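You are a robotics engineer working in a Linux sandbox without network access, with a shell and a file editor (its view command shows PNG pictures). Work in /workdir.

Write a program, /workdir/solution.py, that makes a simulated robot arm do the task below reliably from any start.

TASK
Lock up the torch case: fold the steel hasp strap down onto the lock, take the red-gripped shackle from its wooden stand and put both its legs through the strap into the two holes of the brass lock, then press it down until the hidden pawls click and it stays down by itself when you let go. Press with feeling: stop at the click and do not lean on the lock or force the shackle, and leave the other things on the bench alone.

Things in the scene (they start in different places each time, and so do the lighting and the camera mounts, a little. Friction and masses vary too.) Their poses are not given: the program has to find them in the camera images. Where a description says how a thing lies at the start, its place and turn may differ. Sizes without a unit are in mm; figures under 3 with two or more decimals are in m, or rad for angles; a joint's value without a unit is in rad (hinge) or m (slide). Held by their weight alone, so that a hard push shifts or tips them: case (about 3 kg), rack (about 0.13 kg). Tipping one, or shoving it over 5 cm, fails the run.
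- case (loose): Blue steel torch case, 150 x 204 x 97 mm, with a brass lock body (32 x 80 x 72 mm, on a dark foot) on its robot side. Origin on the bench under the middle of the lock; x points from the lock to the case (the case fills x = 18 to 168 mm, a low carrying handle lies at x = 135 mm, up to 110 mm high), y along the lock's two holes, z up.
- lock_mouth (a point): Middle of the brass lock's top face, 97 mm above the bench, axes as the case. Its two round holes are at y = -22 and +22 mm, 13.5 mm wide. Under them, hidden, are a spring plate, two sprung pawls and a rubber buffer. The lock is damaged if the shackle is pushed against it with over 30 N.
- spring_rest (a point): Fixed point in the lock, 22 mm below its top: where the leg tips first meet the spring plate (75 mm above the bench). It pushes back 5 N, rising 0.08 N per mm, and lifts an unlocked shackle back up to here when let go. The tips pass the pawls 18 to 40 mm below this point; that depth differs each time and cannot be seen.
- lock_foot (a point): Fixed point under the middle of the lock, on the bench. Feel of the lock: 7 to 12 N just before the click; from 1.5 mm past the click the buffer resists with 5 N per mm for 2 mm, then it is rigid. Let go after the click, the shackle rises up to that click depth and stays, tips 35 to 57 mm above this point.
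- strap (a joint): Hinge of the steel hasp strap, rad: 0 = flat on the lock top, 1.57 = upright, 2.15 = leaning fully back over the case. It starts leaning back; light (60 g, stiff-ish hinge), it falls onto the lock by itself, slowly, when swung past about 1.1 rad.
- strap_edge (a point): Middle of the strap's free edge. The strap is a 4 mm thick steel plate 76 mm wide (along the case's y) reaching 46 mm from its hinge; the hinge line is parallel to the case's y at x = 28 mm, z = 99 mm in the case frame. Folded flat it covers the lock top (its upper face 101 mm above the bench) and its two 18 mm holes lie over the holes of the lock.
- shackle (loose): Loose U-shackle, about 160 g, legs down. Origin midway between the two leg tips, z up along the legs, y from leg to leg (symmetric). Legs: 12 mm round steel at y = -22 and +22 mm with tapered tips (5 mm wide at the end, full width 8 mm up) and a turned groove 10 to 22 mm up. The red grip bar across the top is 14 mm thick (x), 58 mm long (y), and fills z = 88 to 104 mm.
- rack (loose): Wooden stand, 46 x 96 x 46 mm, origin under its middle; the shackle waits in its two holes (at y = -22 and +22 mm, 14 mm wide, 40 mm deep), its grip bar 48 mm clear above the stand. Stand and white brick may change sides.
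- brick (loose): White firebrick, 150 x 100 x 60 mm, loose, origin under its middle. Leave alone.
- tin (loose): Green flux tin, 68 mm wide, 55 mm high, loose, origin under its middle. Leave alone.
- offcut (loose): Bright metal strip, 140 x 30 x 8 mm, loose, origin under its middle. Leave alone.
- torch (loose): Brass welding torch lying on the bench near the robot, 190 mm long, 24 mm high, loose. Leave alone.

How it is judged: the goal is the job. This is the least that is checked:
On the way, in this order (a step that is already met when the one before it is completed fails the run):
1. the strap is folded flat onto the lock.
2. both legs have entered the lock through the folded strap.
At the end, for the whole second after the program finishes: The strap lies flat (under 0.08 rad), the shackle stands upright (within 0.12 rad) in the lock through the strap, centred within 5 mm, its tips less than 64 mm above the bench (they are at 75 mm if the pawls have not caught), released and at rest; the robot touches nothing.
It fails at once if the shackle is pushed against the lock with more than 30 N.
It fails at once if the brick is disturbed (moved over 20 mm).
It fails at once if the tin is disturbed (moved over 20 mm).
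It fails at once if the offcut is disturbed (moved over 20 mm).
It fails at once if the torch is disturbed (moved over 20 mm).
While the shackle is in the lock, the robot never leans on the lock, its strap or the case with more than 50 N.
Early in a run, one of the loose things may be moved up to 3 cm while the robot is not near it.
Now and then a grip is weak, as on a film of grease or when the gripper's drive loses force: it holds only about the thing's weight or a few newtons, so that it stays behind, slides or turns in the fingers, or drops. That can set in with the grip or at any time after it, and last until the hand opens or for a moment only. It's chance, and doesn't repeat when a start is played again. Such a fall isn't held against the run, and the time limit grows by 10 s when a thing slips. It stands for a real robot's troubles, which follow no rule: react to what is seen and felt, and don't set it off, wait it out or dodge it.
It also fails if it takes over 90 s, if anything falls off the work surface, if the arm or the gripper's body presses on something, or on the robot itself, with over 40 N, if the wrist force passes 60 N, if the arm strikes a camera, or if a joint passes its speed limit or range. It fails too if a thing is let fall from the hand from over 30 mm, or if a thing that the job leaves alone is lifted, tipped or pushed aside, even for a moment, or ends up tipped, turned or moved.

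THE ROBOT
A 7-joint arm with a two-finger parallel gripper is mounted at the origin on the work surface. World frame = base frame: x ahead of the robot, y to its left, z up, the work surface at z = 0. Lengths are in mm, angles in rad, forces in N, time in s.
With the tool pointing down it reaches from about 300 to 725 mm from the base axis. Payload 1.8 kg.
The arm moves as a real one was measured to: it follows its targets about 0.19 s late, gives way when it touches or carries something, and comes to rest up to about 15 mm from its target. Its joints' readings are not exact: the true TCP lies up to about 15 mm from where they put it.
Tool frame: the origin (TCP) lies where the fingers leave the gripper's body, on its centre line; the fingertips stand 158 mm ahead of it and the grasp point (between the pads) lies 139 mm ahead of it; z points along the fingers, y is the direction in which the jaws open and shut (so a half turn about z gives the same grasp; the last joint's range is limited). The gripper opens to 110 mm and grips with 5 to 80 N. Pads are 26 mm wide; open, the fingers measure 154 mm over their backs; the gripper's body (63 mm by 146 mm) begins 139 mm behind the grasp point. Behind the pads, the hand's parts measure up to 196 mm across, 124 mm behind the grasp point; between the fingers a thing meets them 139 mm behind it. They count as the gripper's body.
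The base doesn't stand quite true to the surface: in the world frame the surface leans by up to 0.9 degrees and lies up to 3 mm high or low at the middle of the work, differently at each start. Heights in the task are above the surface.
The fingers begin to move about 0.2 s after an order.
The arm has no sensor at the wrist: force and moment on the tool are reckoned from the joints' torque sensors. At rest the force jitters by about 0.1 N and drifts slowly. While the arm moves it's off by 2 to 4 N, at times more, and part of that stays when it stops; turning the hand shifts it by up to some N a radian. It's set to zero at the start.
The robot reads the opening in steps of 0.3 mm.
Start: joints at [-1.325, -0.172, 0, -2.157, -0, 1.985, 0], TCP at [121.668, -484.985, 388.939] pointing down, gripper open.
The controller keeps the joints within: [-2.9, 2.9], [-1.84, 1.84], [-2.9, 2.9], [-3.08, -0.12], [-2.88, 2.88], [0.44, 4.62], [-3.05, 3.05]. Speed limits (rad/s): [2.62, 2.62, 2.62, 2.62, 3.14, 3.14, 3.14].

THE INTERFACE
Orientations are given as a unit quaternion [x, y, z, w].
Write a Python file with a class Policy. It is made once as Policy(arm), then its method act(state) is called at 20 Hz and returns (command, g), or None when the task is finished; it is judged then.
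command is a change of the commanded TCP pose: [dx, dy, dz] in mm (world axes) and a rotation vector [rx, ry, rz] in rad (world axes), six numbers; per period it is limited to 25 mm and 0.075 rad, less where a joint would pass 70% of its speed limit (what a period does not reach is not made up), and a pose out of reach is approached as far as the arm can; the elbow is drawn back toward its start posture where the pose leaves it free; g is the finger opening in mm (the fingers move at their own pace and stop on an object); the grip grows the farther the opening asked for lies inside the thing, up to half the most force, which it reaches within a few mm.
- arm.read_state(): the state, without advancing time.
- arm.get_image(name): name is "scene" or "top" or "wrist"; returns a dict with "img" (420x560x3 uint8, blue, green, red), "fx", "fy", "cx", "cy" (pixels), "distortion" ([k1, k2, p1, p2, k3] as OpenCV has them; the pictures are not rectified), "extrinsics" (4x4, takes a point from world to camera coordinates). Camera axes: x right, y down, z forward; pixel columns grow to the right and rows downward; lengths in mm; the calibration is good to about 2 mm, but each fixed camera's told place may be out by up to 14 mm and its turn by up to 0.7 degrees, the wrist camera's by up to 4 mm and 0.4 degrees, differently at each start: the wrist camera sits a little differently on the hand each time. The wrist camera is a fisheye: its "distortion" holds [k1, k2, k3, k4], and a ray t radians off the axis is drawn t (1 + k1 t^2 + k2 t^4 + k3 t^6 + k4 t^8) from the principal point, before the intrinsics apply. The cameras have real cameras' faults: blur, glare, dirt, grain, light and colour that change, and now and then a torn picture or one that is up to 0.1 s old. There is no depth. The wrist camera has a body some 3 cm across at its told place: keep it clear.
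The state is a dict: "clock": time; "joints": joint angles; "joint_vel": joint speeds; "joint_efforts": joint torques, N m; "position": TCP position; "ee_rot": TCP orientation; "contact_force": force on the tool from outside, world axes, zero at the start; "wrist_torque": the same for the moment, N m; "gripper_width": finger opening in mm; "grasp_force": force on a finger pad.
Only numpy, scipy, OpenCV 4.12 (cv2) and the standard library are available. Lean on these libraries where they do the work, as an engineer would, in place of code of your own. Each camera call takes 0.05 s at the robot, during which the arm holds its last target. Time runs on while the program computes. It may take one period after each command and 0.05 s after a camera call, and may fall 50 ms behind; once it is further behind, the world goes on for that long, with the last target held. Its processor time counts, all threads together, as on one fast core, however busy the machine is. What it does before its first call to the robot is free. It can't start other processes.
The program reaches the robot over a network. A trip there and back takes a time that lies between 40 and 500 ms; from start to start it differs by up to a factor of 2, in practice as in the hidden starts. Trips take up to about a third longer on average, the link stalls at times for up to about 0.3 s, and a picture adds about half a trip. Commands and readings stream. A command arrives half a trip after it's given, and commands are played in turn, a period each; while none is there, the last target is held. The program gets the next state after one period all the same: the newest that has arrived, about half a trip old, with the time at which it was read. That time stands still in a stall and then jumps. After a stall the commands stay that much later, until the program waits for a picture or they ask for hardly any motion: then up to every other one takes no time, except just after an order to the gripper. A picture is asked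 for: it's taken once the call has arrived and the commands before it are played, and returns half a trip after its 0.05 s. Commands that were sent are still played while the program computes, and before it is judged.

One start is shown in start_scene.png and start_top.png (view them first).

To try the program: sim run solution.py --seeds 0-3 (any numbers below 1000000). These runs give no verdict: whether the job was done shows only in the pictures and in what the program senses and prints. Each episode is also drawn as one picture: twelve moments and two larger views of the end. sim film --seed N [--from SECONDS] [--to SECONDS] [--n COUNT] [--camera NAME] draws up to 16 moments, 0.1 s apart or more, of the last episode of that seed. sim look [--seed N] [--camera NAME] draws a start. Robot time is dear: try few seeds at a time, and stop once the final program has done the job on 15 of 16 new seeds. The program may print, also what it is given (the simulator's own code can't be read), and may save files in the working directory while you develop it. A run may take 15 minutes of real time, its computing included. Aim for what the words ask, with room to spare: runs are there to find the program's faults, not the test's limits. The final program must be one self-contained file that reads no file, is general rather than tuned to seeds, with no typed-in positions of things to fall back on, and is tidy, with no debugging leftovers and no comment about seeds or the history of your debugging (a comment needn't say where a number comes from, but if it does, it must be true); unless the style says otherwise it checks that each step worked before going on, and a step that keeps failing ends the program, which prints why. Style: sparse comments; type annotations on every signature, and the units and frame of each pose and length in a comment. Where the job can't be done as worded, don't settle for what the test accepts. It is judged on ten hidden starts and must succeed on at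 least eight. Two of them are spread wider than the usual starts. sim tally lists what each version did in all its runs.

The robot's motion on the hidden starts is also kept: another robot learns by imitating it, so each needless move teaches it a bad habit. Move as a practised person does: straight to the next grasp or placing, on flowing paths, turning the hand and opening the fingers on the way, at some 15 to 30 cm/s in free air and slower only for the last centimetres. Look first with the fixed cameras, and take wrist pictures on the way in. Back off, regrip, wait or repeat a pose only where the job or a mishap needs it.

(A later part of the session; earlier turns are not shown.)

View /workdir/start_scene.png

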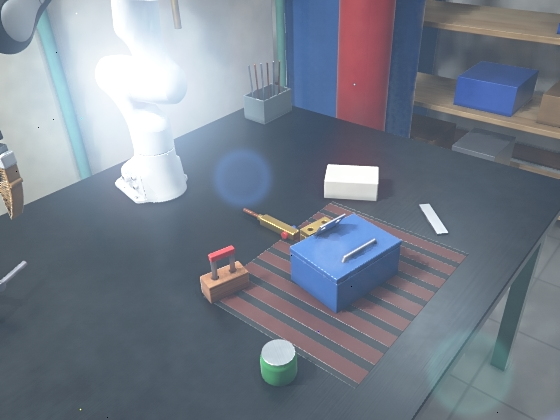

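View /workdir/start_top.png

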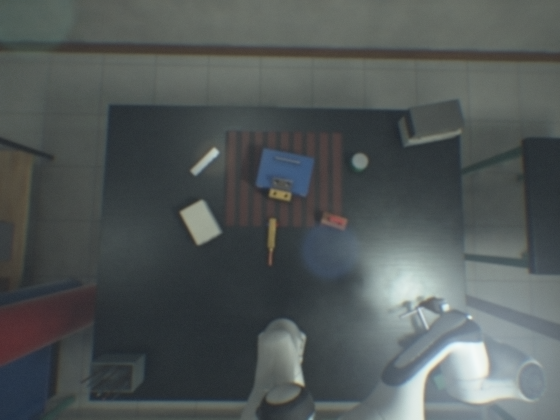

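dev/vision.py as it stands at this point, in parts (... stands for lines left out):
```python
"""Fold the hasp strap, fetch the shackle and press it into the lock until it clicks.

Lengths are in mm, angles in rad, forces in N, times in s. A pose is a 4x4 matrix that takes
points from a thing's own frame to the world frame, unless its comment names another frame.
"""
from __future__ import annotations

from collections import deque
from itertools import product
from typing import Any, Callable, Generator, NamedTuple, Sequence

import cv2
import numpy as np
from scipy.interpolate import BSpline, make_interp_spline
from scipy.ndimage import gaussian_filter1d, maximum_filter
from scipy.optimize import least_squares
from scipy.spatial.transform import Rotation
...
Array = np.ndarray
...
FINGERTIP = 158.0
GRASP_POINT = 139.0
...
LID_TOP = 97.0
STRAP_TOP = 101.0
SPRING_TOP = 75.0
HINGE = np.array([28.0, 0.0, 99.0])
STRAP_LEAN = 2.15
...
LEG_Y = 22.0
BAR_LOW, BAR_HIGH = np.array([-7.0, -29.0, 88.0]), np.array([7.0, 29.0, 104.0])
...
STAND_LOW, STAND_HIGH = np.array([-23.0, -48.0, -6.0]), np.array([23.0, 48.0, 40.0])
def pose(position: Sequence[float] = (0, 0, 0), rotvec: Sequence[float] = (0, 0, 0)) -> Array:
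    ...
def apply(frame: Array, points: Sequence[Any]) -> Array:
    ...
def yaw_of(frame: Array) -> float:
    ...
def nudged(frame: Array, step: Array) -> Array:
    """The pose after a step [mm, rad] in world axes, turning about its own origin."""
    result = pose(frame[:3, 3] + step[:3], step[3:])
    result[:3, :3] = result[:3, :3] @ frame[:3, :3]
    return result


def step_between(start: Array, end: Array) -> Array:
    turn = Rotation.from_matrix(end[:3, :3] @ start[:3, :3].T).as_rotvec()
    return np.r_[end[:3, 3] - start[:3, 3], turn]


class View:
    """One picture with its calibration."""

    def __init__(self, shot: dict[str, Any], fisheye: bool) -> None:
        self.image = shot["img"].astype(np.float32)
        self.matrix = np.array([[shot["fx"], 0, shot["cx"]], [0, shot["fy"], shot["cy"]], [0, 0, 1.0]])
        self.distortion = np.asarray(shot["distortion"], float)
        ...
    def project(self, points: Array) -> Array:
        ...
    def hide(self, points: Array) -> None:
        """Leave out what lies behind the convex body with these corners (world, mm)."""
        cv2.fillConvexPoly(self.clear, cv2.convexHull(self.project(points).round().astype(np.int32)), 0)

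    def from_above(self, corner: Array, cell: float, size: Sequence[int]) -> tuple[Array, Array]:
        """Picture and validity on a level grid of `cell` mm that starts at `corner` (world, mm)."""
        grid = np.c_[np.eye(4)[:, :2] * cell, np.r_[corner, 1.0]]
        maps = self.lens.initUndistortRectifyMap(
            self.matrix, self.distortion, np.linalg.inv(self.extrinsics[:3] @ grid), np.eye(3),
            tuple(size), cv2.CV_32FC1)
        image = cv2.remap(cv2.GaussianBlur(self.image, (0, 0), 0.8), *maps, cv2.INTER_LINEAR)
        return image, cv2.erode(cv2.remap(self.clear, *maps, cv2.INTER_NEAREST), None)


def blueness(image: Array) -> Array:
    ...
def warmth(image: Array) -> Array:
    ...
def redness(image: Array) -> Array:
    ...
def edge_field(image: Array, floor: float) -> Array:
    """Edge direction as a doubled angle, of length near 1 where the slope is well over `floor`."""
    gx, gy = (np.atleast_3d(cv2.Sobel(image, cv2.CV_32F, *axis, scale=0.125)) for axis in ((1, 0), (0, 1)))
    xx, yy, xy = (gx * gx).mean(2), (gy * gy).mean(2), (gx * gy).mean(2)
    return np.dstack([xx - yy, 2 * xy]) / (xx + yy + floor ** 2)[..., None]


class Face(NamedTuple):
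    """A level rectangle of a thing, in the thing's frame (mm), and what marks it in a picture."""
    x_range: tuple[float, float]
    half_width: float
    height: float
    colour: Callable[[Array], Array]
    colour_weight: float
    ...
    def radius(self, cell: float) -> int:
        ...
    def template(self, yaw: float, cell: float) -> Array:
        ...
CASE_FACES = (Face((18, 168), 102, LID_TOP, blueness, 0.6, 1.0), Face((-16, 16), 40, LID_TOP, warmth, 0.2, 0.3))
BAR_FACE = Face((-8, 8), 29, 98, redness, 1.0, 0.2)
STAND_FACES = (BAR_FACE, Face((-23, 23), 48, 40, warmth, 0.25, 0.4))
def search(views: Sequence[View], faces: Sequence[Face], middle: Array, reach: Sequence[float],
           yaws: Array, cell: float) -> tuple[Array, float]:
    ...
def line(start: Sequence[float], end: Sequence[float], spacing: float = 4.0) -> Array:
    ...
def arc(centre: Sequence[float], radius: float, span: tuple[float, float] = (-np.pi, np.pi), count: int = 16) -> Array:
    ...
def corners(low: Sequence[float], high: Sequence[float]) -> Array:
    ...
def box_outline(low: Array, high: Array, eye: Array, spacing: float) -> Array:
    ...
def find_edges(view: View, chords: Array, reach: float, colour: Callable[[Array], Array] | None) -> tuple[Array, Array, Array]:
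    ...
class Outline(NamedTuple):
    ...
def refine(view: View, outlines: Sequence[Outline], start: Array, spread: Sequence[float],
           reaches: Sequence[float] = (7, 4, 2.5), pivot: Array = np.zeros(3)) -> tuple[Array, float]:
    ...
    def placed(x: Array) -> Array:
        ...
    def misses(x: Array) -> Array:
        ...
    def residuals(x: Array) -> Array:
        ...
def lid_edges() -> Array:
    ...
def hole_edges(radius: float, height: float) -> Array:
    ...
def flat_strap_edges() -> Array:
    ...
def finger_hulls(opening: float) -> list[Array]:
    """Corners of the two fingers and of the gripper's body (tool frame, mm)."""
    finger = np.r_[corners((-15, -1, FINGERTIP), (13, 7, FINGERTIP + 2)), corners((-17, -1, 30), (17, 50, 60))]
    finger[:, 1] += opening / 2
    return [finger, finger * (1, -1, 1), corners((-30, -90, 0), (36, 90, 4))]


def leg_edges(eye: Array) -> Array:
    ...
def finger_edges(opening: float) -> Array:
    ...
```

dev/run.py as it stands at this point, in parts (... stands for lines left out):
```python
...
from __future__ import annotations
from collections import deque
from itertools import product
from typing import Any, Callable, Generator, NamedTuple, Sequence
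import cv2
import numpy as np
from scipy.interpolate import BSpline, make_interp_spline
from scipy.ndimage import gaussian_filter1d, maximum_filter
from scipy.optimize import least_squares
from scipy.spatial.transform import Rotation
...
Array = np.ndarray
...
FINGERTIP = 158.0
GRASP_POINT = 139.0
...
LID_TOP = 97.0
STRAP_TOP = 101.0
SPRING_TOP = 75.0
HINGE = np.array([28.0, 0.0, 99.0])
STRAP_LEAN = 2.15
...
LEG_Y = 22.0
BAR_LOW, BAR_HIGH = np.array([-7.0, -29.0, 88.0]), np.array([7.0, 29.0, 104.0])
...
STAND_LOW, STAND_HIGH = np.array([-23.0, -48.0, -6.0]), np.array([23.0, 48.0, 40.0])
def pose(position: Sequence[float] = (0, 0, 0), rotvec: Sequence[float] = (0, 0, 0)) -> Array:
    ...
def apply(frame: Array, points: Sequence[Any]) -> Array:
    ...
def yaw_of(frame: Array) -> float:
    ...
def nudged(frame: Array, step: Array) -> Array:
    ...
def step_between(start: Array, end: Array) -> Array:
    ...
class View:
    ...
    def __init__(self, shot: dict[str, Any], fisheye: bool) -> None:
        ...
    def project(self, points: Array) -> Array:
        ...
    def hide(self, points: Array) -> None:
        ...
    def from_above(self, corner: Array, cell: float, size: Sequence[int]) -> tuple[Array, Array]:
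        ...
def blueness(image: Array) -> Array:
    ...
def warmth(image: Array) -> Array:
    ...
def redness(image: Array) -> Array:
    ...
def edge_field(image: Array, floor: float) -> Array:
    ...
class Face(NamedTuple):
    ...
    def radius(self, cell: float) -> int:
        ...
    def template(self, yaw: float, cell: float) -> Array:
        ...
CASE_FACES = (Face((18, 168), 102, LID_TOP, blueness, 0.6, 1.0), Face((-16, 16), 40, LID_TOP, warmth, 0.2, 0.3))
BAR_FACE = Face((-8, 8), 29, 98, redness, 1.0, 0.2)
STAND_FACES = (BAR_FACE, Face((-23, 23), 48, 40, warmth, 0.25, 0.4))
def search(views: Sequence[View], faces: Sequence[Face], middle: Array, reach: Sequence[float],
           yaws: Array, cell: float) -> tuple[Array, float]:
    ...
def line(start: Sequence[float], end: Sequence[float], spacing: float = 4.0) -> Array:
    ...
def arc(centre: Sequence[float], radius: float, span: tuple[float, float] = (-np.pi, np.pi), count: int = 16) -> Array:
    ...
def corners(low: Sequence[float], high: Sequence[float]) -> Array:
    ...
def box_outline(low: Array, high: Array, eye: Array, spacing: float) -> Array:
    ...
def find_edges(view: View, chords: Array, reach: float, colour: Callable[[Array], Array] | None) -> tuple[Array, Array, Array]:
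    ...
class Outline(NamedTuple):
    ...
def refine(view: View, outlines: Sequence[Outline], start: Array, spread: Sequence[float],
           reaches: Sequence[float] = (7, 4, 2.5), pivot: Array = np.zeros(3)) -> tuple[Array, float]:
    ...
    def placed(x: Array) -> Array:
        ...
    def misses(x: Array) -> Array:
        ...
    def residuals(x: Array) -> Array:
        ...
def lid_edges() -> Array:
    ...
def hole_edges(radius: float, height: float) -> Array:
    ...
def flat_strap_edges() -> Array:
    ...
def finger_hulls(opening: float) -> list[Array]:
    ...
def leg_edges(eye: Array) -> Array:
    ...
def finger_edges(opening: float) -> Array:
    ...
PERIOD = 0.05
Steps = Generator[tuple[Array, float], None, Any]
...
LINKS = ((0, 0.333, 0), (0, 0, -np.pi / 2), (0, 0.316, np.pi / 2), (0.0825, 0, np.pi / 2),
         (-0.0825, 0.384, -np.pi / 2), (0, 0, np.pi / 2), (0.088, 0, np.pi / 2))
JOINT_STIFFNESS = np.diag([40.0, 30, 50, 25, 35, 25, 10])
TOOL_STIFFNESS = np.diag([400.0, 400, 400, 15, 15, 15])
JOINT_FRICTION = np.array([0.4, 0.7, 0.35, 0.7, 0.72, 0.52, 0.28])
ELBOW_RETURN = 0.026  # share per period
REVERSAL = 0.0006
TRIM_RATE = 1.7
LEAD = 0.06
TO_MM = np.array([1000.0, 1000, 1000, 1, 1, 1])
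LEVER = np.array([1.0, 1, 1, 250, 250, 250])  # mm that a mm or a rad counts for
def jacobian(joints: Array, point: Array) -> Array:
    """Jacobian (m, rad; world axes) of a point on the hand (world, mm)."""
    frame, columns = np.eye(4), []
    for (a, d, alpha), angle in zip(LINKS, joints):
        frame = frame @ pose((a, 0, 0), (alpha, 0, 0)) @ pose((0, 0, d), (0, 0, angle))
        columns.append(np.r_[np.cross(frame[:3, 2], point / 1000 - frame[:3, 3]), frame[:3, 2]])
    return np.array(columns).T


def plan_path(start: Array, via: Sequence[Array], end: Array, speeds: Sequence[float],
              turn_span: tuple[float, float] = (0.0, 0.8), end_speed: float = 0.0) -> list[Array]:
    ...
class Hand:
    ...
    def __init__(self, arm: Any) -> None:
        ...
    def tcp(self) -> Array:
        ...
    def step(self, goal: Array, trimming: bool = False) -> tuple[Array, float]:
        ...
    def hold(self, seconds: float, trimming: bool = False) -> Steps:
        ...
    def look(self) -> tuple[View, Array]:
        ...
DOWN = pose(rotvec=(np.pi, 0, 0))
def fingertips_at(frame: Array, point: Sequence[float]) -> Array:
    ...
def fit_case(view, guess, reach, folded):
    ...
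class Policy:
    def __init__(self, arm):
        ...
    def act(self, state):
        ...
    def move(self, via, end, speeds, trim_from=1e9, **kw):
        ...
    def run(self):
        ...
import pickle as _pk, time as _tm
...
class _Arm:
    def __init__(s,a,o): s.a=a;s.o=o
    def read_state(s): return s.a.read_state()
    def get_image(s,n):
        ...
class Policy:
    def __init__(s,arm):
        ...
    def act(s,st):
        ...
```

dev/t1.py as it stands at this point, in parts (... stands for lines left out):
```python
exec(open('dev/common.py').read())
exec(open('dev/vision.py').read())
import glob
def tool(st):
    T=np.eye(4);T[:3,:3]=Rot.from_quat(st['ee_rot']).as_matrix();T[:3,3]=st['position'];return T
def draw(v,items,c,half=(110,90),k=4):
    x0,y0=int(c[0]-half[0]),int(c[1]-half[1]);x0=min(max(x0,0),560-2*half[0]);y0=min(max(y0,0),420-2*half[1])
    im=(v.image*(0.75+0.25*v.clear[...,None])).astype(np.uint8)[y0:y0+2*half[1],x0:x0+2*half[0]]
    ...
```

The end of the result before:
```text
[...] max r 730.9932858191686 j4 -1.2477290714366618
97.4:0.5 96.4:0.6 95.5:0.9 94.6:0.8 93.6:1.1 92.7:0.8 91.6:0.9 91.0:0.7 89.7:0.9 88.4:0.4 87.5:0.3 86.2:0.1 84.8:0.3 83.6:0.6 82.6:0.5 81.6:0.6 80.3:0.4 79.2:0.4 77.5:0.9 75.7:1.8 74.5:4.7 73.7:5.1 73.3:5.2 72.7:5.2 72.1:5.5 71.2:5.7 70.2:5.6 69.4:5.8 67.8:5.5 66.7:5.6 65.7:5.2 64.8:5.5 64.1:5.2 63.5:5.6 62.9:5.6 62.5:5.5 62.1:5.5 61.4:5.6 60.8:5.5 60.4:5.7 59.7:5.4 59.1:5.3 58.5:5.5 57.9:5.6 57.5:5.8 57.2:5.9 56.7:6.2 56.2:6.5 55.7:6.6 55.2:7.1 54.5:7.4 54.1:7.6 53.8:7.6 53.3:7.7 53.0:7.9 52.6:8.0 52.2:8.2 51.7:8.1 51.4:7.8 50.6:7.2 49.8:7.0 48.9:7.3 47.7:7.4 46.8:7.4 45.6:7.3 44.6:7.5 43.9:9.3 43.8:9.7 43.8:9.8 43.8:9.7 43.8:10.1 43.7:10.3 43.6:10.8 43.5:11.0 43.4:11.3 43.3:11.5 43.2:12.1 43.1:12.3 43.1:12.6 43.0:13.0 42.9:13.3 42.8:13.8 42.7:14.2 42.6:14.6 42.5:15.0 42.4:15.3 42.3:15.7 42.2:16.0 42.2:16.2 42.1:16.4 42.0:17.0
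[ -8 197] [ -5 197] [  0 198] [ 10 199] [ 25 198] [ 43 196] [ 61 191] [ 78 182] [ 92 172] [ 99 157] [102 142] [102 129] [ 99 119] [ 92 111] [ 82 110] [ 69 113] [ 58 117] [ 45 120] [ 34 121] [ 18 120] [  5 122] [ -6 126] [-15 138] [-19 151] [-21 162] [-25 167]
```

```bash
cd /workdir; cat > solution.py <<'E'
"""Fold the hasp strap, fetch the shackle and press it into the lock until it clicks.

Lengths are in mm, angles in rad, forces in N, times in s. A pose is a 4x4 matrix that takes
points from a thing's own frame to the world frame, unless its comment names another frame.
"""
from __future__ import annotations

from collections import deque
from itertools import product
from typing import Any, Callable, Generator, NamedTuple, Sequence

import cv2
import numpy as np
from numpy.linalg import inv, norm
from scipy.interpolate import BSpline, make_interp_spline
from scipy.ndimage import gaussian_filter1d, maximum_filter
from scipy.optimize import least_squares
from scipy.spatial.transform import Rotation

cv2.setNumThreads(1)

Array = np.ndarray
Colour = Callable[[Array], Array]
Command = tuple[Array, float]
Steps = Generator[Command, None, Any]

PERIOD = 0.05
# Tool frame, mm along z.
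FINGERTIP = 158.0
GRASP_POINT = 139.0
# Case frame, heights in mm.
LID_TOP = 97.0
STRAP_TOP = 101.0
SPRING_TOP = 75.0
LATCHED_BELOW = 64.0
# Shackle frame, mm.
LEG_Y = 22.0
BAR_MIDDLE = np.array([0.0, 0.0, 96.0])
BAR_HALF = np.array([6.5, 29.0, 7.5])
# The stand in the frame of the shackle that waits in it, mm.
STAND_MIDDLE = np.array([0.0, 0.0, 17.0])
STAND_HALF = np.array([23.0, 48.0, 23.0])
STAND_FLOOR = 6.0
# Finger openings, mm.
PUSHING, OPEN, GRIPPING, EMPTY_BELOW = 40.0, 86.0, 48.0, 52.0
SHACKLE_WEIGHT = 1.6


class Failure(Exception):
    """The job cannot go on."""


class Slipped(Exception):
    """The shackle has left the fingers."""


# Geometry

def pose(position: Sequence[float] = (0, 0, 0), rotvec: Sequence[float] = (0, 0, 0)) -> Array:
    matrix = np.eye(4)
    matrix[:3, :3] = cv2.Rodrigues(np.array(rotvec, float))[0]
    matrix[:3, 3] = position
    return matrix


def apply(frame: Array, points: Sequence[Any]) -> Array:
    return np.asarray(points, float) @ frame[:3, :3].T + frame[:3, 3]


def yaw_of(frame: Array) -> float:
    return float(np.arctan2(frame[1, 0], frame[0, 0]))


def nudged(frame: Array, step: Array) -> Array:
    """The pose after a step [mm, rad] in world axes, turning about its own origin."""
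    result = pose(frame[:3, 3] + step[:3], step[3:])
    result[:3, :3] = result[:3, :3] @ frame[:3, :3]
    return result


def step_between(start: Array, end: Array) -> Array:
    turn = Rotation.from_matrix(end[:3, :3] @ start[:3, :3].T).as_rotvec()
    return np.r_[end[:3, 3] - start[:3, 3], turn]


def leaning_like(frame: Array, other: Array) -> Array:
    """`frame` with its own place and yaw, and the z axis of `other`."""
    result = other @ pose(rotvec=(0, 0, yaw_of(frame) - yaw_of(other)))
    result[:3, 3] = frame[:3, 3]
    return result


def fingertips_at(frame: Array, point: Sequence[float], lean: float = 0.0) -> Array:
    """TCP pose with the fingertips at `point` (mm in `frame`), pointing down and `lean` rad toward +x."""
    return frame @ pose(point, (0, -lean, 0)) @ pose((0, 0, FINGERTIP), (np.pi, 0, 0))


def corners(low: Sequence[float], high: Sequence[float]) -> Array:
    return np.array(list(product(*zip(low, high))), float)


# Pictures

class View:
    """One picture with its calibration."""

    def __init__(self, shot: dict[str, Any], fisheye: bool) -> None:
        self.image = shot["img"].astype(np.float32)
        self.matrix = np.array([[shot["fx"], 0, shot["cx"]], [0, shot["fy"], shot["cy"]], [0, 0, 1.0]])
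        self.distortion = np.asarray(shot["distortion"], float)
        self.extrinsics = np.asarray(shot["extrinsics"], float)
        self.lens = cv2.fisheye if fisheye else cv2
        self.clear = np.ones(self.image.shape[:2], np.uint8)

    def eye_in(self, frame: Array) -> Array:
        """The camera's place in `frame`, mm."""
        return inv(self.extrinsics @ frame)[:3, 3]

    def project(self, points: Array) -> Array:
        local = apply(self.extrinsics, points).reshape(-1, 1, 3)
        pixels, _ = self.lens.projectPoints(local, np.zeros(3), np.zeros(3), self.matrix, self.distortion)
        return pixels.reshape(-1, 2)

    def hide(self, points: Array) -> None:
        """Leave out what lies behind the convex body with these corners (world, mm)."""
        cv2.fillConvexPoly(self.clear, cv2.convexHull(self.project(points).round().astype(np.int32)), 0)

    def sees(self, pixels: Array) -> Array:
        return cv2.remap(self.clear, pixels[None].astype(np.float32), None, cv2.INTER_NEAREST)[0] > 0

    def colours(self, pixels: Array) -> Array:
        return cv2.remap(self.image, pixels.astype(np.float32), None, cv2.INTER_LINEAR)

    def from_above(self, corner: Array, cell: float, size: Sequence[int]) -> tuple[Array, Array]:
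        """Picture and validity on a level grid of `cell` mm that starts at `corner` (world, mm)."""
        grid = np.c_[np.eye(4)[:, :2] * cell, np.r_[corner, 1.0]]
        maps = self.lens.initUndistortRectifyMap(
            self.matrix, self.distortion, inv(self.extrinsics[:3] @ grid), np.eye(3), tuple(size), cv2.CV_32FC1)
        image = cv2.remap(cv2.GaussianBlur(self.image, (0, 0), 0.8), *maps, cv2.INTER_LINEAR)
        return image, cv2.erode(cv2.remap(self.clear, *maps, cv2.INTER_NEAREST), None)


def blueness(image: Array) -> Array:
    blue, _, red = np.moveaxis(image, -1, 0)
    return np.clip((blue - red) / (blue + 25) * 2.5, 0, 1)


def warmth(image: Array) -> Array:
    blue, green, red = np.moveaxis(image, -1, 0)
    return np.clip((np.minimum(green, red) - blue) / (red + 25) * 4, 0, 1)


def redness(image: Array) -> Array:
    blue, green, red = np.moveaxis(image, -1, 0)
    return np.clip((red - green - abs(green - blue)) / (red + 60) * 2.5, 0, 1)


def edge_field(image: Array, floor: float) -> Array:
    """Edge direction as a doubled angle, of length near 1 where the slope is well over `floor`."""
    gx, gy = (np.atleast_3d(cv2.Sobel(image, cv2.CV_32F, *axis, scale=0.125)) for axis in ((1, 0), (0, 1)))
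    xx, yy, xy = (gx * gx).mean(2), (gy * gy).mean(2), (gx * gy).mean(2)
    return np.dstack([xx - yy, 2 * xy]) / (xx + yy + floor ** 2)[..., None]


# Rough search by templates

class Face(NamedTuple):
    """A level rectangle of a thing, in the thing's frame (mm), and what marks it in a picture."""
    x_range: tuple[float, float]
    y_range: tuple[float, float]
    height: float
    colour: Colour
    colour_weight: float
    edge_weight: float

    def radius(self, cell: float) -> int:
        return int((norm(np.abs([self.x_range, self.y_range]).max(1)) + 16) / cell)

    def template(self, yaw: float, cell: float) -> Array:
        radius = self.radius(cell)
        u, v = np.meshgrid(*[np.arange(-radius, radius + 1) * cell] * 2)
        x, y = u * np.cos(yaw) + v * np.sin(yaw), v * np.cos(yaw) - u * np.sin(yaw)
        depth = np.min([x - self.x_range[0], self.x_range[1] - x, y - self.y_range[0], self.y_range[1] - y], 0)
        inside = np.clip(depth / cell / 2 + 0.5, 0, 1).astype(np.float32)
        around = (depth < -cell) & (depth > -14)
        edges = edge_field(inside, 0.2)
        contrast = inside / inside.sum() - around / around.sum()
        return np.dstack([edges * self.edge_weight / norm(edges, axis=2).sum(),
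                          contrast * self.colour_weight]).astype(np.float32)


CASE_FACES = (Face((18, 168), (-102, 102), LID_TOP, blueness, 0.6, 1.0),
              Face((-16, 16), (-40, 40), LID_TOP, warmth, 0.2, 0.3))
STAND_FACES = (Face((-8, 8), (-29, 29), 98, redness, 1.0, 0.2),
               Face((-23, 23), (-48, 48), 40, warmth, 0.25, 0.4))


def search(views: Sequence[View], faces: Sequence[Face], middle: Array, reach: Sequence[float],
           yaws: Array, cell: float) -> tuple[Array, float]:
    """Best level pose within `reach` (x, y; mm) of `middle` (world, mm), and its score.

    The first view places the thing; the others vote, with slack for their calibration.
    """
    half = (np.array(reach) / cell).astype(int)
    scores = np.zeros((len(views), len(yaws), *(2 * half[::-1] + 1)), np.float32)
    for face in faces:
        span = half + face.radius(cell)
        templates = [face.template(yaw, cell) for yaw in yaws]
        for view, score in zip(views, scores):
            image, valid = view.from_above(middle + np.r_[-span * cell, face.height], cell, 2 * span + 1)
            marks = np.dstack([edge_field(image, 4.0), face.colour(image)]) * valid[..., None]
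            score += [cv2.matchTemplate(marks, template, cv2.TM_CCORR) for template in templates]
    slack = 2 * int(30 / cell) + 1
    total = scores[0] + sum(maximum_filter(score, (3, slack, slack)) for score in scores[1:])
    turn, row, column = np.unravel_index(total.argmax(), total.shape)
    position = middle + np.r_[(np.array([column, row]) - half) * cell, 0]
    return pose(position, (0, 0, yaws[turn])), float(total.max()) / len(views)


# Fine fit of outlines

class Outline(NamedTuple):
    """Short chords along edges, (n, 2, 3) mm in a thing's frame, and the colour that shows them, if any."""
    chords: Array
    colour: Colour | None = None


def chords_along(points: Array) -> Array:
    return np.stack([points[:-1], points[1:]], 1)


def line(start: Sequence[float], end: Sequence[float], spacing: float) -> Array:
    return chords_along(np.linspace(start, end, max(3, round(norm(np.subtract(end, start)) / spacing) + 1)))


def arc(centre: Sequence[float], radius: float, angles: Array) -> Array:
    return chords_along(np.asarray(centre) + radius * np.c_[np.cos(angles), np.sin(angles), 0 * angles])


def box_edges(middle: Array, half: Array, eye: Array, spacing: float) -> Array:
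    """The outline of a box as seen from `eye`; all in the box's frame, mm."""
    bounds = np.array([middle - half, middle + half])
    facing = np.array([eye < bounds[0], eye > bounds[1]])
    edges = []
    for axis, i, j in product(range(3), (0, 1), (0, 1)):
        a, b = (axis + 1) % 3, (axis + 2) % 3
        if facing[i, a] != facing[j, b]:
            ends = bounds.copy()
            ends[:, a], ends[:, b] = bounds[i, a], bounds[j, b]
            edges.append(line(*ends, spacing))
    return np.concatenate(edges)


def leg_edges(eye: Array) -> Array:
    """The outline of the legs as seen from `eye` (shackle frame, mm)."""
    edges = []
    for y in (-LEG_Y, LEG_Y):
        bearing = np.arctan2(eye[1] - y, eye[0])
        for side in (-6, 6):
            across = (-side * np.sin(bearing), y + side * np.cos(bearing))
            edges.append(line((*across, 24), (*across, 72), 6))
        edges.append(arc((0, y, 8), 6, bearing + np.linspace(-1.2, 1.2, 11)))
    return np.concatenate(edges)


def finger_edges(opening: float) -> Array:
    """The inner outline of the fingers (tool frame, mm)."""
    y = opening / 2
    edges = np.r_[line((7, y, FINGERTIP), (-11, y, FINGERTIP), 2), line((-13, y, FINGERTIP - 4), (-13, y, 80), 4)]
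    return np.r_[edges, edges * (1, -1, 1)]


def hand_hulls(opening: float) -> list[Array]:
    """Corners of the two fingers and of the gripper's body (tool frame, mm)."""
    tip, root = corners((-15, -1, FINGERTIP), (13, 7, FINGERTIP + 2)), corners((-17, -1, 30), (17, 50, 60))
    finger = np.r_[tip, root] + (0, opening / 2, 0)
    body = np.concatenate([corners((-150, y, 0), (30, y, 4)) for y in range(-100, 101, 25)])
    return [finger, finger * (1, -1, 1), body]


LID_RIM = [(18, 44), (18, 102), (168, 102), (168, -102), (18, -102), (18, -44)]
LID = Outline(np.concatenate([line((*a, LID_TOP), (*b, LID_TOP), 6) for a, b in zip(LID_RIM, LID_RIM[1:])]))
STRAP_HOLES = Outline(np.concatenate([arc((0, y, STRAP_TOP), 8.5, np.linspace(0, 2 * np.pi, 17))
                                      for y in (-LEG_Y, LEG_Y)]))


def find_edges(view: View, chords: Array, reach: float, colour: Colour | None) -> tuple[Array, Array, Array]:
    """For chords (world, mm): the picture's edge within `reach` px, its normal, and a weight (NaN if hidden)."""
    ends = view.project(chords).reshape(-1, 2, 2)
    middle, along = ends.mean(1), ends[:, 1] - ends[:, 0]
    normal = along[:, ::-1] * (1, -1) / (norm(along, axis=1, keepdims=True) + 1e-9)
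    offsets = np.arange(-reach - 2, reach + 2.01, 0.25)
    spots = middle[:, None] + offsets[:, None] * normal[:, None]
    profile = np.mean([view.colours(spots + share * along[:, None]) for share in (-0.4, 0, 0.4)], 0)
    if colour:
        profile = 200 * colour(profile)[..., None]
    else:  # Squared to undo the gamma, or the brighter side of a blurred edge would seem to grow.
        profile = profile ** 2 / (2 * profile.mean((1, 2), keepdims=True) + 2)
    slope = 4 * norm(gaussian_filter1d(profile, 3, axis=1, order=1), axis=2)
    peaks = slope * (slope == maximum_filter(slope, (1, 3))) * (abs(offsets) <= reach)
    best = (peaks * np.exp(-0.85 * (offsets / reach) ** 2)).argmax(1)
    strength = peaks[np.arange(len(best)), best]
    weight = np.where(view.sees(middle), strength ** 2 / (strength ** 2 + 8 ** 2), np.nan)
    return middle + offsets[best, None] * normal, normal, weight


def refine(view: View, outlines: Sequence[Outline], start: Array, pivot: Array, spread: Sequence[float],
           reaches: Sequence[float] = (6, 3.5, 2.5)) -> tuple[Array, float]:
    """Pose near `start` that lays the outlines on the picture's edges, and the share of them that fits.

    `spread` is how far the pose may be off: [mm, rad] in the thing's own axes, about its point `pivot`.
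    """
    points = np.concatenate([outline.chords.mean(1) for outline in outlines])

    def placed(x: Array) -> Array:
        step = x * spread
        return start @ pose(pivot + step[:3], step[3:]) @ pose(-pivot)

    def misses(x: Array) -> Array:
        return ((view.project(apply(placed(x), points)) - edges) * normals).sum(1)

    def residuals(x: Array) -> Array:
        miss = misses(x) * 4 / reach
        return np.r_[0.6 * np.sign(miss) * np.sqrt(np.log1p(miss ** 2) * np.nan_to_num(weights)), x]

    x = np.zeros(6)
    for reach in reaches:
        found = [find_edges(view, apply(placed(x), outline.chords), reach, outline.colour) for outline in outlines]
        edges, normals, weights = map(np.concatenate, zip(*found))
        x = least_squares(residuals, x, max_nfev=8, ftol=1e-3).x
    fitting = (abs(misses(x)) < 1.0) & (weights > 0.3)
    return placed(x), float(fitting.sum() / max(np.isfinite(weights).sum(), len(weights) / 3))


# The things

def find_case(view: View, guess: Array, reach: float, folded: bool) -> Array | None:
    """Pose of the case within `reach` mm of `guess`."""
    rough, score = search([view], CASE_FACES, guess[:3, 3], (reach, reach),
                      yaw_of(guess) + np.linspace(-0.15, 0.15, 7), 4)
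    case, fit = refine(view, [LID, STRAP_HOLES] if folded else [LID], leaning_like(rough, guess),
                       np.array([60, 0, LID_TOP]), (10, 10, 10, 0.008, 0.01, 0.1), (7, 4, 2.5))
    print('  case', case[:3, 3], Rotation.from_matrix(case[:3, :3]).as_euler('xyz'), round(score, 2), round(fit, 2))  # DBG
    return case if fit > 0.5 else None


def brass_shows(view: View, case: Array) -> bool | None:
    """Whether the lock's top is bare; None if it is out of sight."""
    case, score = search([view], CASE_FACES, case[:3, 3], (48, 48), yaw_of(case) + np.array([-0.05, 0, 0.05]), 3)
    spots = view.project(apply(case, list(product(range(-8, 9, 4), range(-8, 9, 4), [LID_TOP]))))
    print('  brass', round(score, 2), view.sees(spots).mean(), end=' ')  # DBG
    if score < 0.5 or view.sees(spots).mean() < 0.7:
        return None
    grey = np.median(view.image[view.clear > 0], axis=0) + 1
    top = np.median(view.colours(spots[None, view.sees(spots)])[0], axis=0)
    print(top, grey, warmth(top), warmth(top / grey * grey.mean()))  # DBG
    return bool(min(warmth(top), warmth(top / grey * grey.mean())) > 0.4)


def find_in_stand(view: View, guess: Array) -> Array | None:
    """Pose of the shackle if it waits in its stand near `guess`."""
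    rough, score = search([view], STAND_FACES, guess[:3, 3], (70, 70), yaw_of(guess) + np.linspace(-0.4, 0.4, 11), 2.5)
    rough = leaning_like(rough, guess)
    eye = view.eye_in(rough)
    bar = Outline(box_edges(BAR_MIDDLE, BAR_HALF, eye, 3), redness)
    stand = Outline(box_edges(STAND_MIDDLE, STAND_HALF, eye, 5))
    shackle, fit = refine(view, [bar, stand], rough, BAR_MIDDLE, (10, 10, 4, 0.002, 0.002, 0.1), (5, 3, 2.5))
    _, bar_fit = refine(view, [bar], shackle, BAR_MIDDLE, (0.5, 0.5, 0.5, 0.001, 0.001, 0.01), (2.5,))
    print('  stand', shackle[:3, 3], round(yaw_of(shackle), 3), round(score, 2), round(fit, 2), round(bar_fit, 2))  # DBG
    return shackle if fit > 0.35 and bar_fit > 0.4 else None


def find_in_lock(view: View, case: Array) -> Array | None:
    """Pose of the shackle if it stands in the lock."""
    fits = []
    for height in (40, 57, SPRING_TOP):
        guess = case @ pose((0, 0, height))
        bar = Outline(box_edges(BAR_MIDDLE, BAR_HALF, view.eye_in(guess), 3), redness)
        fits.append(refine(view, [bar], guess, BAR_MIDDLE, (0.5, 1.5, 8, 0.001, 0.001, 0.02), (5, 3, 2.5)))
    shackle, fit = max(fits, key=lambda entry: entry[1])
    print('  in lock', [(apply(inv(case), s[:3, 3]).round(1), round(f, 2)) for s, f in fits])  # DBG
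    return shackle if fit > 0.45 else None


def find_in_hand(view: View, guess: Array) -> Array:
    """Pose of the gripped shackle, which may have slid down from `guess`."""
    eye = view.eye_in(guess)
    bar = box_edges(BAR_MIDDLE, BAR_HALF, eye, 3)
    bar = Outline(bar[abs(bar[..., 1]).max(1) < 24], redness)  # The pads take on the red of its ends.
    slides = np.arange(0, 25, 4)
    fits = [refine(view, [bar], guess @ pose((0, 0, -slide)), BAR_MIDDLE, (0.7, 0.1, 1, 0.001, 0.001, 0.01), (2.5,))[1]
            for slide in slides]
    start = guess @ pose((0, 0, -slides[np.argmax(fits - 0.02 * slides)]))
    shackle, fit = refine(view, [bar, Outline(leg_edges(eye))], start, BAR_MIDDLE,
                        (2, 0.7, 3, 0.002, 0.012, 0.01), (5, 3, 2))
    print('  in hand', np.round(fits, 2), step_between(np.eye(4), inv(guess) @ shackle), round(fit, 2))  # DBG
    return shackle


# Motion

# The arm: modified DH rows (a, d in m; alpha), stiffness (N m/rad, N/m) and joint friction (N m).
LINKS = ((0, 0.333, 0), (0, 0, -np.pi / 2), (0, 0.316, np.pi / 2), (0.0825, 0, np.pi / 2),
         (-0.0825, 0.384, -np.pi / 2), (0, 0, np.pi / 2), (0.088, 0, np.pi / 2))
JOINT_STIFFNESS = np.diag([40.0, 30, 50, 25, 35, 25, 10])
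TOOL_STIFFNESS = np.diag([400.0, 400, 400, 15, 15, 15])
JOINT_FRICTION = np.array([0.5, 0.85, 0.3, 0.8, 0.8, 0.5, 0.32])
SAG = 1.3  # N of the hand's weight that the arm does not carry by itself
ELBOW_RETURN = 0.026  # share of the third joint's angle that the controller takes back each period
ACCELERATION = 500.0  # mm/s^2
TO_MM = np.array([1000.0, 1000, 1000, 1, 1, 1])
LEVER = np.array([1.0, 1, 1, 250, 250, 250])  # mm that a mm or a rad counts for


def jacobian(joints: Array, point: Array) -> Array:
    """Jacobian (m, rad; world axes) of a point on the hand (world, mm)."""
    frame, columns = np.eye(4), []
    for (a, d, alpha), angle in zip(LINKS, joints):
        frame = frame @ pose((a, 0, 0), (alpha, 0, 0)) @ pose((0, 0, d), (0, 0, angle))
        columns.append(np.r_[np.cross(frame[:3, 2], point / 1000 - frame[:3, 3]), frame[:3, 2]])
    return np.array(columns).T


def plan_path(start: Array, route: Sequence[tuple[Array, float]], turn_span: tuple[float, float] = (0.0, 0.8),
              end_speed: float = 0.0) -> list[Array]:
    """Poses, one per period, on a curve that rounds the corners of `route` and ends at its last pose.

    `route` pairs poses with speed limits (mm/s); the turn is made within the share `turn_span` of the way.
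    """
    controls = np.array([np.r_[corner[:3, 3], speed] for corner, speed in [(start, route[0][1]), *route]])
    degree = min(2, len(route))
    knots = np.r_[[0] * degree, np.linspace(0, 1, len(controls) - degree + 1), [1] * degree]
    curve = BSpline(knots, controls, degree)(np.linspace(0, 1, 160))
    points, speed = curve[:, :3], curve[:, 3]
    moves = np.diff(points, axis=0)
    lengths = norm(moves, axis=1) + 1e-6
    bend = norm(np.diff(moves / lengths[:, None], axis=0), axis=1) / lengths[1:]
    share = np.clip((np.r_[0, np.cumsum(lengths)] / lengths.sum() - turn_span[0]) / np.ptp(turn_span), 0, 1)
    share = share ** 2 * (3 - 2 * share)
    turn = step_between(start, route[-1][0])[3:]
    lengths = np.maximum(lengths, np.diff(share) * norm(turn) * LEVER[3])
    speed[1:-1] = np.minimum(speed[1:-1], np.sqrt(ACCELERATION / (bend + 1e-9)))
    speed[0], speed[-1] = 0.0, end_speed
    run = 2 * ACCELERATION * np.r_[0, np.cumsum(lengths)]
    speed = np.sqrt(np.min(speed ** 2 + abs(run[:, None] - run), axis=1))
    times = np.r_[0, np.cumsum(2 * lengths / (speed[1:] + speed[:-1]))]
    ticks = np.linspace(0, times[-1], int(times[-1] / PERIOD) + 2)[1:]
    samples = make_interp_spline(times, np.c_[points - points[0], np.outer(share, turn)], k=1)(ticks)
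    return [nudged(start, sample) for sample in samples]


class Hand:
    """Steers the TCP onto goal poses in spite of the arm's give and joint friction, and takes wrist pictures."""

    def __init__(self, arm: Any) -> None:
        self.arm = arm
        self.state = arm.read_state()
        self.goal = self.aim = self.commanded = self.tcp
        self.recent = deque([self.goal] * 16, maxlen=16)
        self.trim = np.zeros(6)  # mm and rad, world axes
        self.sliding = np.zeros(7)  # the way each joint last turned, -1 to 1
        self.opening = float(self.state["gripper_width"])
        self.load = 0.0  # downward force that the hand is to exert
        self.told_mount = self.mount = np.eye(4)  # tool frame to wrist camera frame

    @property
    def tcp(self) -> Array:
        return pose(self.state["position"], Rotation.from_quat(self.state["ee_rot"]).as_rotvec())

    @property
    def upward_force(self) -> float:
        return float(self.state["contact_force"][2])

    def calibrate(self) -> None:
        """Correct the wrist camera's sideways offset by where it sees the fingers. The arm must be at rest."""
        view = View(self.arm.get_image("wrist"), fisheye=True)
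        tcp, grasp_point = self.tcp, np.array([0, 0, GRASP_POINT])
        seen, fit = refine(view, [Outline(finger_edges(self.opening))], tcp, grasp_point,
                           (4, 4, 3, 0.002, 0.002, 0.002), (7, 4, 2.5))
        offset = apply(inv(tcp) @ seen, grasp_point)[1] if fit > 0.5 else 0.0
        print('  fingers', apply(inv(tcp) @ seen, grasp_point), round(fit, 2))  # DBG
        self.told_mount = view.extrinsics @ tcp
        self.mount = self.told_mount @ pose((0, offset, 0))

    def look(self) -> tuple[View, Array]:
        """A wrist picture, and the TCP pose at which it was taken."""
        shot = self.arm.get_image("wrist")
        self.state = self.arm.read_state()
        self.recent.extend([self.goal] * 8)
        tcp = inv(shot["extrinsics"]) @ self.told_mount
        return View({**shot, "extrinsics": self.mount @ inv(tcp)}, fisheye=True), tcp

    def mask(self, view: View) -> View:
        """The wrist picture with the hand left out."""
        for hull in hand_hulls(self.state["gripper_width"]):
            view.hide(apply(inv(view.extrinsics) @ self.mount, hull))
        return view

    def step(self, goal: Array, free: bool = True) -> Command:
        """The command for one period; `free` says that nothing is holding the hand back."""
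        self.goal = goal
        self.recent.append(goal)
        tcp = self.tcp
        if free:
            # Readings lag: compare with the nearest earlier goal, and only while moving little sideways.
            error = min((step_between(tcp, past) * LEVER for past in list(self.recent)[:-4]), key=norm)
            error = np.clip(error - np.clip(error, -0.3, 0.3), -5, 5)
            unrest = norm(np.delete(step_between(self.recent[0], goal) * LEVER, 2))
            self.trim += 1.7 * PERIOD * error / LEVER / (1 + (unrest / 2.5) ** 2)
        aim = nudged(goal, self.trim)
        jac = jacobian(self.state["joints"], tcp[:3, 3])
        inverse = np.linalg.pinv(jac)
        joint_step = inverse @ (step_between(self.aim, aim) / TO_MM)
        joint_step -= ELBOW_RETURN * self.state["joints"][2] * (np.eye(7) - inverse @ jac)[2]
        self.sliding = np.clip(self.sliding + np.clip(joint_step / 0.0006, -0.6, 0.6), -1, 1)
        self.aim = aim
        force = np.array([0, 0, SAG - self.load])
        wrench = np.r_[force, np.cross(tcp[:3, 2] * GRASP_POINT / 1000, force)]
        stiffness = JOINT_STIFFNESS + jac.T @ TOOL_STIFFNESS @ jac
        give = jac @ np.linalg.solve(stiffness, JOINT_FRICTION * self.sliding + jac.T @ wrench) * TO_MM
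        command = step_between(self.commanded, nudged(aim, give))
        command /= max(1.0, norm(command[:3]) / 22, norm(command[3:]) / 0.07)
        self.commanded = nudged(self.commanded, command)
        return command, self.opening

    def follow(self, path: Sequence[Array], free: bool = True) -> Steps:
        for goal in path:
            self.check_grip()
            yield self.step(goal, free)

    def move(self, route: Sequence[tuple[Array, float]], turn_span: tuple[float, float] = (0.0, 0.8)) -> Steps:
        """Follow a route (see plan_path) and give the arm time to catch up."""
        path = plan_path(self.goal, route, turn_span)
        yield from self.follow(path + path[-1:] * 4)

    def check_grip(self) -> None:
        if self.opening == GRIPPING and self.state["gripper_width"] < EMPTY_BELOW:
            raise Slipped


# The job

class Policy:
    def __init__(self, arm: Any) -> None:
        self.arm = arm
        self.hand = Hand(arm)
        self.case = np.eye(4)
        self.stand = np.eye(4)  # pose of the shackle while it waits in its stand
        self.held = np.eye(4)  # shackle frame to tool frame
        self.steps = self.run()

    def act(self, state: dict[str, Any]) -> Command | None:
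        self.hand.state = state
        return next(self.steps, None)

    def run(self) -> Steps:
        try:
            self.survey()
            view = yield from self.fold_strap()
            yield from self.lock_up(view)
            print("The case is locked.")
        except Failure as reason:
            print(f"Stopped: {reason}.")

    def fixed_views(self) -> list[View]:
        return [View(self.arm.get_image(name), fisheye=False) for name in ("top", "scene")]

    def survey(self) -> None:
        """Search the arm's reach for the case and the stand with the fixed cameras."""
        self.hand.calibrate()
        for _ in range(3):
            views = self.fixed_views()
            self.case, case_score = search(views, CASE_FACES, np.array([550.0, 0, 0]), (200, 320),
                                           np.linspace(-0.9, 0.9, 19), 6)
            self.stand, stand_score = search(views, STAND_FACES, np.array([480.0, 0, STAND_FLOOR]), (260, 480),
                                             np.linspace(-1.5, 1.5, 20), 5)
            print('  survey', self.case[:3, 3], round(yaw_of(self.case), 2), round(case_score, 2), self.stand[:3, 3], round(yaw_of(self.stand), 2), round(stand_score, 2))  # DBG
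            if case_score > 0.5 and stand_score > 0.4:
                return
        raise Failure("the fixed cameras do not show both the case and the shackle")

    def sight_case(self, reach: float, folded: bool) -> View:
        """Update the case's pose from a wrist picture."""
        for _ in range(3):
            view = self.hand.mask(self.hand.look()[0])
            case = find_case(view, self.case, reach, folded)
            if case is not None:
                self.case = case
                return view
        raise Failure("the wrist camera does not show the case")

    def above_stand(self) -> Array:
        return fingertips_at(self.stand, (0, 0, 160))

    def fold_strap(self) -> Steps:
        """Draw the strap over with the fingertips and go on to the stand; returns a picture from there."""
        hand = self.hand
        lean = float(np.clip((norm(self.case[:2, 3]) - 590) / 300, 0, 0.3))  # keeps a far case within reach
        for attempt in range(3):
            hand.opening = PUSHING
            yield from hand.move([(fingertips_at(self.case, (25, 0, 195), lean), 280)])
            view = self.sight_case(75, folded=False)
            self.stand[2, 3] = self.case[2, 3] + STAND_FLOOR
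            self.stand = leaning_like(self.stand, self.case)
            if attempt and brass_shows(view, self.case) is False:
                hand.opening = OPEN
                yield from hand.move([(self.above_stand(), 250)])
                return hand.mask(hand.look()[0])
            sweep = (((100, 0, 190), 180), ((108, 0, 124), 100), ((45, 0, 123), 130),
                     ((-30, 0, 123), 150), ((-30, 0, 190), 250))
            route = [(fingertips_at(self.case, point, lean), speed) for point, speed in sweep]
            path = plan_path(hand.goal, [*route, (self.above_stand(), 220)], (0.55, 0.97))
            yield from hand.follow(path[:-16])
            hand.opening = OPEN
            yield from hand.follow(path[-16:] + path[-1:] * 3)
            view = hand.mask(hand.look()[0])
            bare = brass_shows(view, self.case)
            if bare is None:
                bare = brass_shows(View(self.arm.get_image("top"), fisheye=False), self.case)
            if not bare:
                return view
            print("The strap is still open.")
        raise Failure("the strap does not fold down")

    def lock_up(self, view: View) -> Steps:
        shackle = find_in_stand(view, self.stand)
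        in_lock = False
        for attempt in range(5):
            if shackle is None:
                raise Failure("the shackle cannot be found")
            try:
                yield from self.grasp(shackle)
                if not in_lock:
                    yield from self.carry(shackle)
                yield from self.press()
            except Slipped:
                print("The shackle slipped out of the fingers.", self.hand.state['clock'], self.tips())
                self.hand.opening = OPEN
                yield from self.hand.move([(nudged(self.hand.goal, np.array([0, 0, 60, 0, 0, 0])), 100)])
                self.hand.look(); self.fixed_views()
                return
            view = yield from self.let_go()
            shackle = find_in_lock(view, self.case)
            in_lock = shackle is not None
            if in_lock and apply(inv(self.case), shackle[:3, 3])[2] < LATCHED_BELOW:
                brass_shows(view, self.case)  # DBG
                return
            print("The shackle has not latched.")
        raise Failure("the shackle does not stay down")

    def grasp(self, shackle: Array) -> Steps:
        """Grip the bar by its ends."""
        hand = self.hand
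        yield from hand.move([(fingertips_at(shackle, (0, 0, 135)), 150), (fingertips_at(shackle, (0, 0, 82)), 70)],
                             (0, 0.6))
        hand.opening = GRIPPING
        for _ in range(30):
            yield from hand.follow([hand.goal])
            if hand.state["grasp_force"] > 15 and hand.state["gripper_width"] < 62:
                break
        # The pads centre and square the bar; its place along them and its pitch stay as they were.
        held = inv(hand.tcp) @ shackle
        bar = apply(held, BAR_MIDDLE) * (1, 0, 1)
        pitch = np.arctan2(-held[0, 2], -held[2, 2])
        print('  grasp', apply(held, BAR_MIDDLE), round(pitch, 3), hand.state["gripper_width"], hand.state["grasp_force"])  # DBG
        self.held = pose(bar, (0, pitch, 0)) @ pose(BAR_MIDDLE, (np.pi, 0, 0))
        hand.load = -SHACKLE_WEIGHT

    def tips_at(self, point: Sequence[float]) -> Array:
        """TCP pose that holds the shackle upright with its tips at `point` (case frame, mm)."""
        return self.case @ pose(point) @ inv(self.held)

    def tips(self) -> Array:
        """Where the held shackle's tips are (case frame, mm)."""
        return (inv(self.case) @ self.hand.tcp @ self.held)[:3, 3]

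    def carry(self, shackle: Array) -> Steps:
        """Draw the shackle from its stand and feed its tips into the lock."""
        hand = self.hand
        route = [(shackle @ pose((0, 0, rise)) @ inv(self.held), speed) for rise, speed in ((50, 110), (150, 240))]
        # From here one tip shows against the plain middle of the strap.
        lookout = (15, LEG_Y * np.sign(apply(inv(self.case), shackle[:3, 3])[1]), 142)
        for shift in (0, 0, 4, -4):
            yield from hand.move([*route, (self.tips_at(lookout), 140)], (0.3, 0.95))
            self.sight_shackle_and_lock()
            route = [(self.tips_at((shift, 0, 134)), 80), (self.tips_at((shift, 0, 120)), 22)]
            yield from hand.follow(plan_path(hand.goal, route, (0, 0.7), end_speed=22))
            if (yield from self.enter()):
                return
            print("The tips missed the holes.")
            hand.goal = self.tips_at((shift, 0, self.tips()[2]))
            route = [(self.tips_at((shift, 0, 135)), 80)]
        raise Failure("the legs do not go into the lock")

    def sight_shackle_and_lock(self) -> None:
        for _ in range(3):
            view, tcp = self.hand.look()
            self.hand.check_grip()
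            held = inv(tcp) @ find_in_hand(view, tcp @ self.held)
            self.hand.mask(view).hide(apply(tcp @ held, corners((-8, -30, 88), (8, 30, 104))))
            for y in (-LEG_Y, LEG_Y):
                view.hide(apply(tcp @ held, corners((-8, y - 8, 0), (8, y + 8, 90))))
            case = find_case(view, self.case, 48, folded=True)
            if case is not None:
                self.case, self.held = case, held
                return
        raise Failure("the wrist camera does not show the lock")

    def lower(self, speed: float, free: bool) -> Steps:
        """One period's descent along the lock's axis at `speed` mm/s."""
        goal = nudged(self.hand.goal, np.r_[-speed * PERIOD * self.case[:3, 2], 0, 0, 0])
        yield from self.hand.follow([goal], free)

    def enter(self) -> Steps:
        """Lower the tips into the holes; returns False if they land beside them."""
        unloaded = deque([self.hand.upward_force], maxlen=8)
        for _ in range(80):
            height = self.tips()[2]
            if height > STRAP_TOP + 6:
                unloaded.append(self.hand.upward_force)
            self.tare = float(np.median(unloaded))
            if height < SPRING_TOP + 13:
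                print('  entered', self.tips(), self.hand.state['clock'])  # DBG
                return True
            if self.hand.upward_force - self.tare > 5.5:
                break
            yield from self.lower(22, free=height > STRAP_TOP + 3)
        print('  miss', self.tips(), self.hand.state['clock'])  # DBG
        return False

    def press(self) -> Steps:
        """Push against the spring until the pawls are passed and the buffer behind them is felt."""
        hand = self.hand
        felt = deque(maxlen=20)  # tip height (case frame, mm) and force
        for _ in range(160):
            height, force = self.tips()[2], hand.upward_force - self.tare
            stiff = any(then - height < 0.9 and force - before > 1.8 for then, before in felt)
            felt.append((height, force))
            fingertips = apply(inv(self.case) @ hand.tcp, (0, 0, FINGERTIP))[2]
            if force > 15 or (stiff and force > 7.5 and height < LATCHED_BELOW) or fingertips < STRAP_TOP + 6:
                break
            depth = SPRING_TOP - (inv(self.case) @ hand.goal @ self.held)[2, 3]
            hand.load = float(np.clip(0.7 * depth, 0, 6.5)) - SHACKLE_WEIGHT
            yield from self.lower(22 if depth < 12 else 13, free=False)
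        print('  pressed', self.tips(), round(force, 1), stiff, self.hand.state['clock'])  # DBG

    def let_go(self) -> Steps:
        """Ease off, open the hand and rise; returns a picture of the lock."""
        hand = self.hand
        hand.opening, hand.load = OPEN, 0.0
        rest = nudged(hand.goal, np.r_[self.case[:3, 2] * step_between(hand.goal, hand.tcp)[2], 0, 0, 0])
        yield from hand.follow([rest] * 7, free=False)
        yield from hand.move([(fingertips_at(self.case, (0, 0, 200)), 180), (fingertips_at(self.case, (25, 0, 215)), 150)])
        return self.sight_case(24, folded=True)
E
cat > dev/go.sh <<'E'
cd /workdir; cat solution.py ${2:-/dev/null} dev/logger.py > dev/run.py; sim run dev/run.py --seeds $1
E
sed -i "s#exec(open('dev/vision.py').read())#exec(open('solution.py').read())#" dev/t1.py; bash dev/go.sh 3-6
```

```text
seed 3: ran (24.97 s, 0.53 s of it while the program computed)
  peaks (forces smoothed over 0.04 s; joint_speed as a share of its limit): {'wrist_N': 11.23, 'joint_speed': 0.42}
  printed:
      fingers [ -0.728  -0.073 137.075] 1.0
      survey [658.  66.   0.] -0.1 1.49 [ 580. -205.    6.] 0.71 0.89
      case [689.151  62.157   3.817] [-0.002 -0.008 -0.129] 1.44 0.98
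      brass 0.46 1.0   brass 1.16 1.0 [207.25  203.125 195.927] [92. 97. 96.] 0.0 0.0
      stand [ 583.217 -208.766    6.205] 0.638 1.25 0.82 0.75
      grasp [  0.283  -0.819 141.923] -0.0 55.76 21.397251932156678
      in hand [0.83 1.   1.   0.67 0.   0.   0.07] [-0.096 -0.513 -3.054 -0.     0.007 -0.002] 0.82
      case [689.138  59.013   2.304] [-0.003 -0.011 -0.132] 1.3 0.88
      entered [-1.606 -0.243 87.628] 18.2
      pressed [-2.696  1.274 39.828] 11.9 True 21.6
      case [689.225  59.285   1.815] [-0.002 -0.014 -0.133] 1.37 0.84
      in lock [(array([-0.3, -0.4, 50.4]), 0.86), (array([-0.2, -0.4, 51.2]), 0.84), (array([ 0. , -0.4, 52.2]), 0.86)]
      brass 1.37 1.0 [184.4   169.688 180.291] [97. 95. 98.] 0.0 0.0
    The case is locked.
    log 1799218179682215601
seed 4: ran (16.6 s, 0.35 s of it while the program computed)
  peaks (forces smoothed over 0.04 s; joint_speed as a share of its limit): {'wrist_N': 4.65, 'joint_speed': 0.24}
  printed:
      fingers [ -0.173   0.505 141.304] 1.0
      survey [538.   6.   0.] -0.3 1.31 [ 520. -370.    6.] -0.24 0.98
      case [572.397 -15.741  -0.379] [-0.001 -0.004 -0.253] 1.62 0.94
      brass 1.17 1.0 [145.152 135.797 144.312] [117. 117. 118.] 0.0 0.0
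      stand [ 530.014 -381.682    6.252] -0.226 1.08 0.58 0.59
      grasp [ -0.403  -0.181 142.057] 0.003 55.76 21.505216375462624
    The shackle slipped out of the fingers. 13.025 [  54.924 -363.808  110.548]
    The case is locked.
    log 1799218179685360583
seed 5: ran (23.93 s, 0.47 s of it while the program computed)
  peaks (forces smoothed over 0.04 s; joint_speed as a share of its limit): {'wrist_N': 13.25, 'joint_speed': 0.41}
  printed:
      fingers [  2.296   0.657 140.16 ] 1.0
      survey [610.  24.   0.] -0.1 1.1 [500. 225.   6.] -0.71 0.82
      case [627.075  15.258  -2.9  ] [ 0.    -0.005 -0.14 ] 1.62 0.92
      brass 0.81 1.0 [72.863 66.863 75.547] [46. 45. 50.] 0.0 0.0
      stand [506.784 222.676   0.749] -0.75 1.15 0.72 1.0
      grasp [ -1.517  -0.588 142.02 ] 0.0 55.216 40.030716596811544
      in hand [0.53 0.   0.   0.03 0.   0.   0.  ] [-2.737 -0.477  0.284 -0.     0.015 -0.002] 0.59
      case [600.374  26.24   -3.409] [-0.    -0.007 -0.141] 1.12 0.95
      entered [-2.815 -0.753 86.866] 16.9333
      pressed [-4.821  0.38  35.214] 12.7 True 20.5833
      case [600.926  26.326  -3.814] [-0.004 -0.01  -0.144] 1.37 0.85
      in lock [(array([-0.4, -1. , 47. ]), 0.77), (array([-0.2, -0.8, 48.3]), 0.8), (array([-0. , -0.2, 72.6]), 0.2)]
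      brass 1.34 1.0 [61.398 55.398 95.535] [45. 47. 49.] 0.0 0.0
    The case is locked.
    log 1799218179682233570
seed 6: ran (24.54 s, 0.47 s of it while the program computed)
  peaks (forces smoothed over 0.04 s; joint_speed as a share of its limit): {'wrist_N': 11.57, 'joint_speed': 0.22}
  printed:
      fingers [ -1.059   1.658 135.672] 1.0
      survey [502.  72.   0.] -0.1 1.38 [430. 375.   6.] -0.08 0.89
      case [537.068  63.715   5.31 ] [ 0.002 -0.003 -0.08 ] 1.5 0.89
      brass 1.12 1.0 [217.266 200.777 207.521] [127. 119. 117.] 0.0 0.0
      stand [442.799 376.916  15.966] -0.041 0.73 0.79 0.88
      grasp [ -1.389  -1.335 142.244] 0.001 55.76 20.864839484202093
      in hand [0.13 0.5  0.5  0.5  0.37 0.33 0.2 ] [ 0.299  0.411 -5.002  0.     0.003 -0.003] 0.5
      case [537.712  63.535   4.596] [ 0.002 -0.005 -0.083] 1.12 0.91
      entered [-0.842 -0.502 87.961] 17.8333
      pressed [-0.686  0.171 40.414] 10.4 True 21.0833
      case [537.662  63.564   3.708] [ 0.003 -0.006 -0.083] 1.19 0.83
      in lock [(array([-0.3,  1.3, 50.2]), 0.34), (array([-0.2,  1.4, 55.9]), 0.5), (array([ 0. ,  1.6, 57.6]), 0.5)]
      brass 1.18 1.0 [254.406 252.938 253.368] [126. 118. 116.] 0.0 0.2080478
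    The case is locked.
    log 1799218179683922432
seed 3 drawn, picture: /workdir/pics/film_10_3.png
seed 4 drawn, picture: /workdir/pics/film_10_4.png
seed 5 drawn, picture: /workdir/pics/film_10_5.png
seed 6 drawn, picture: /workdir/pics/film_10_6.png
4 run
```

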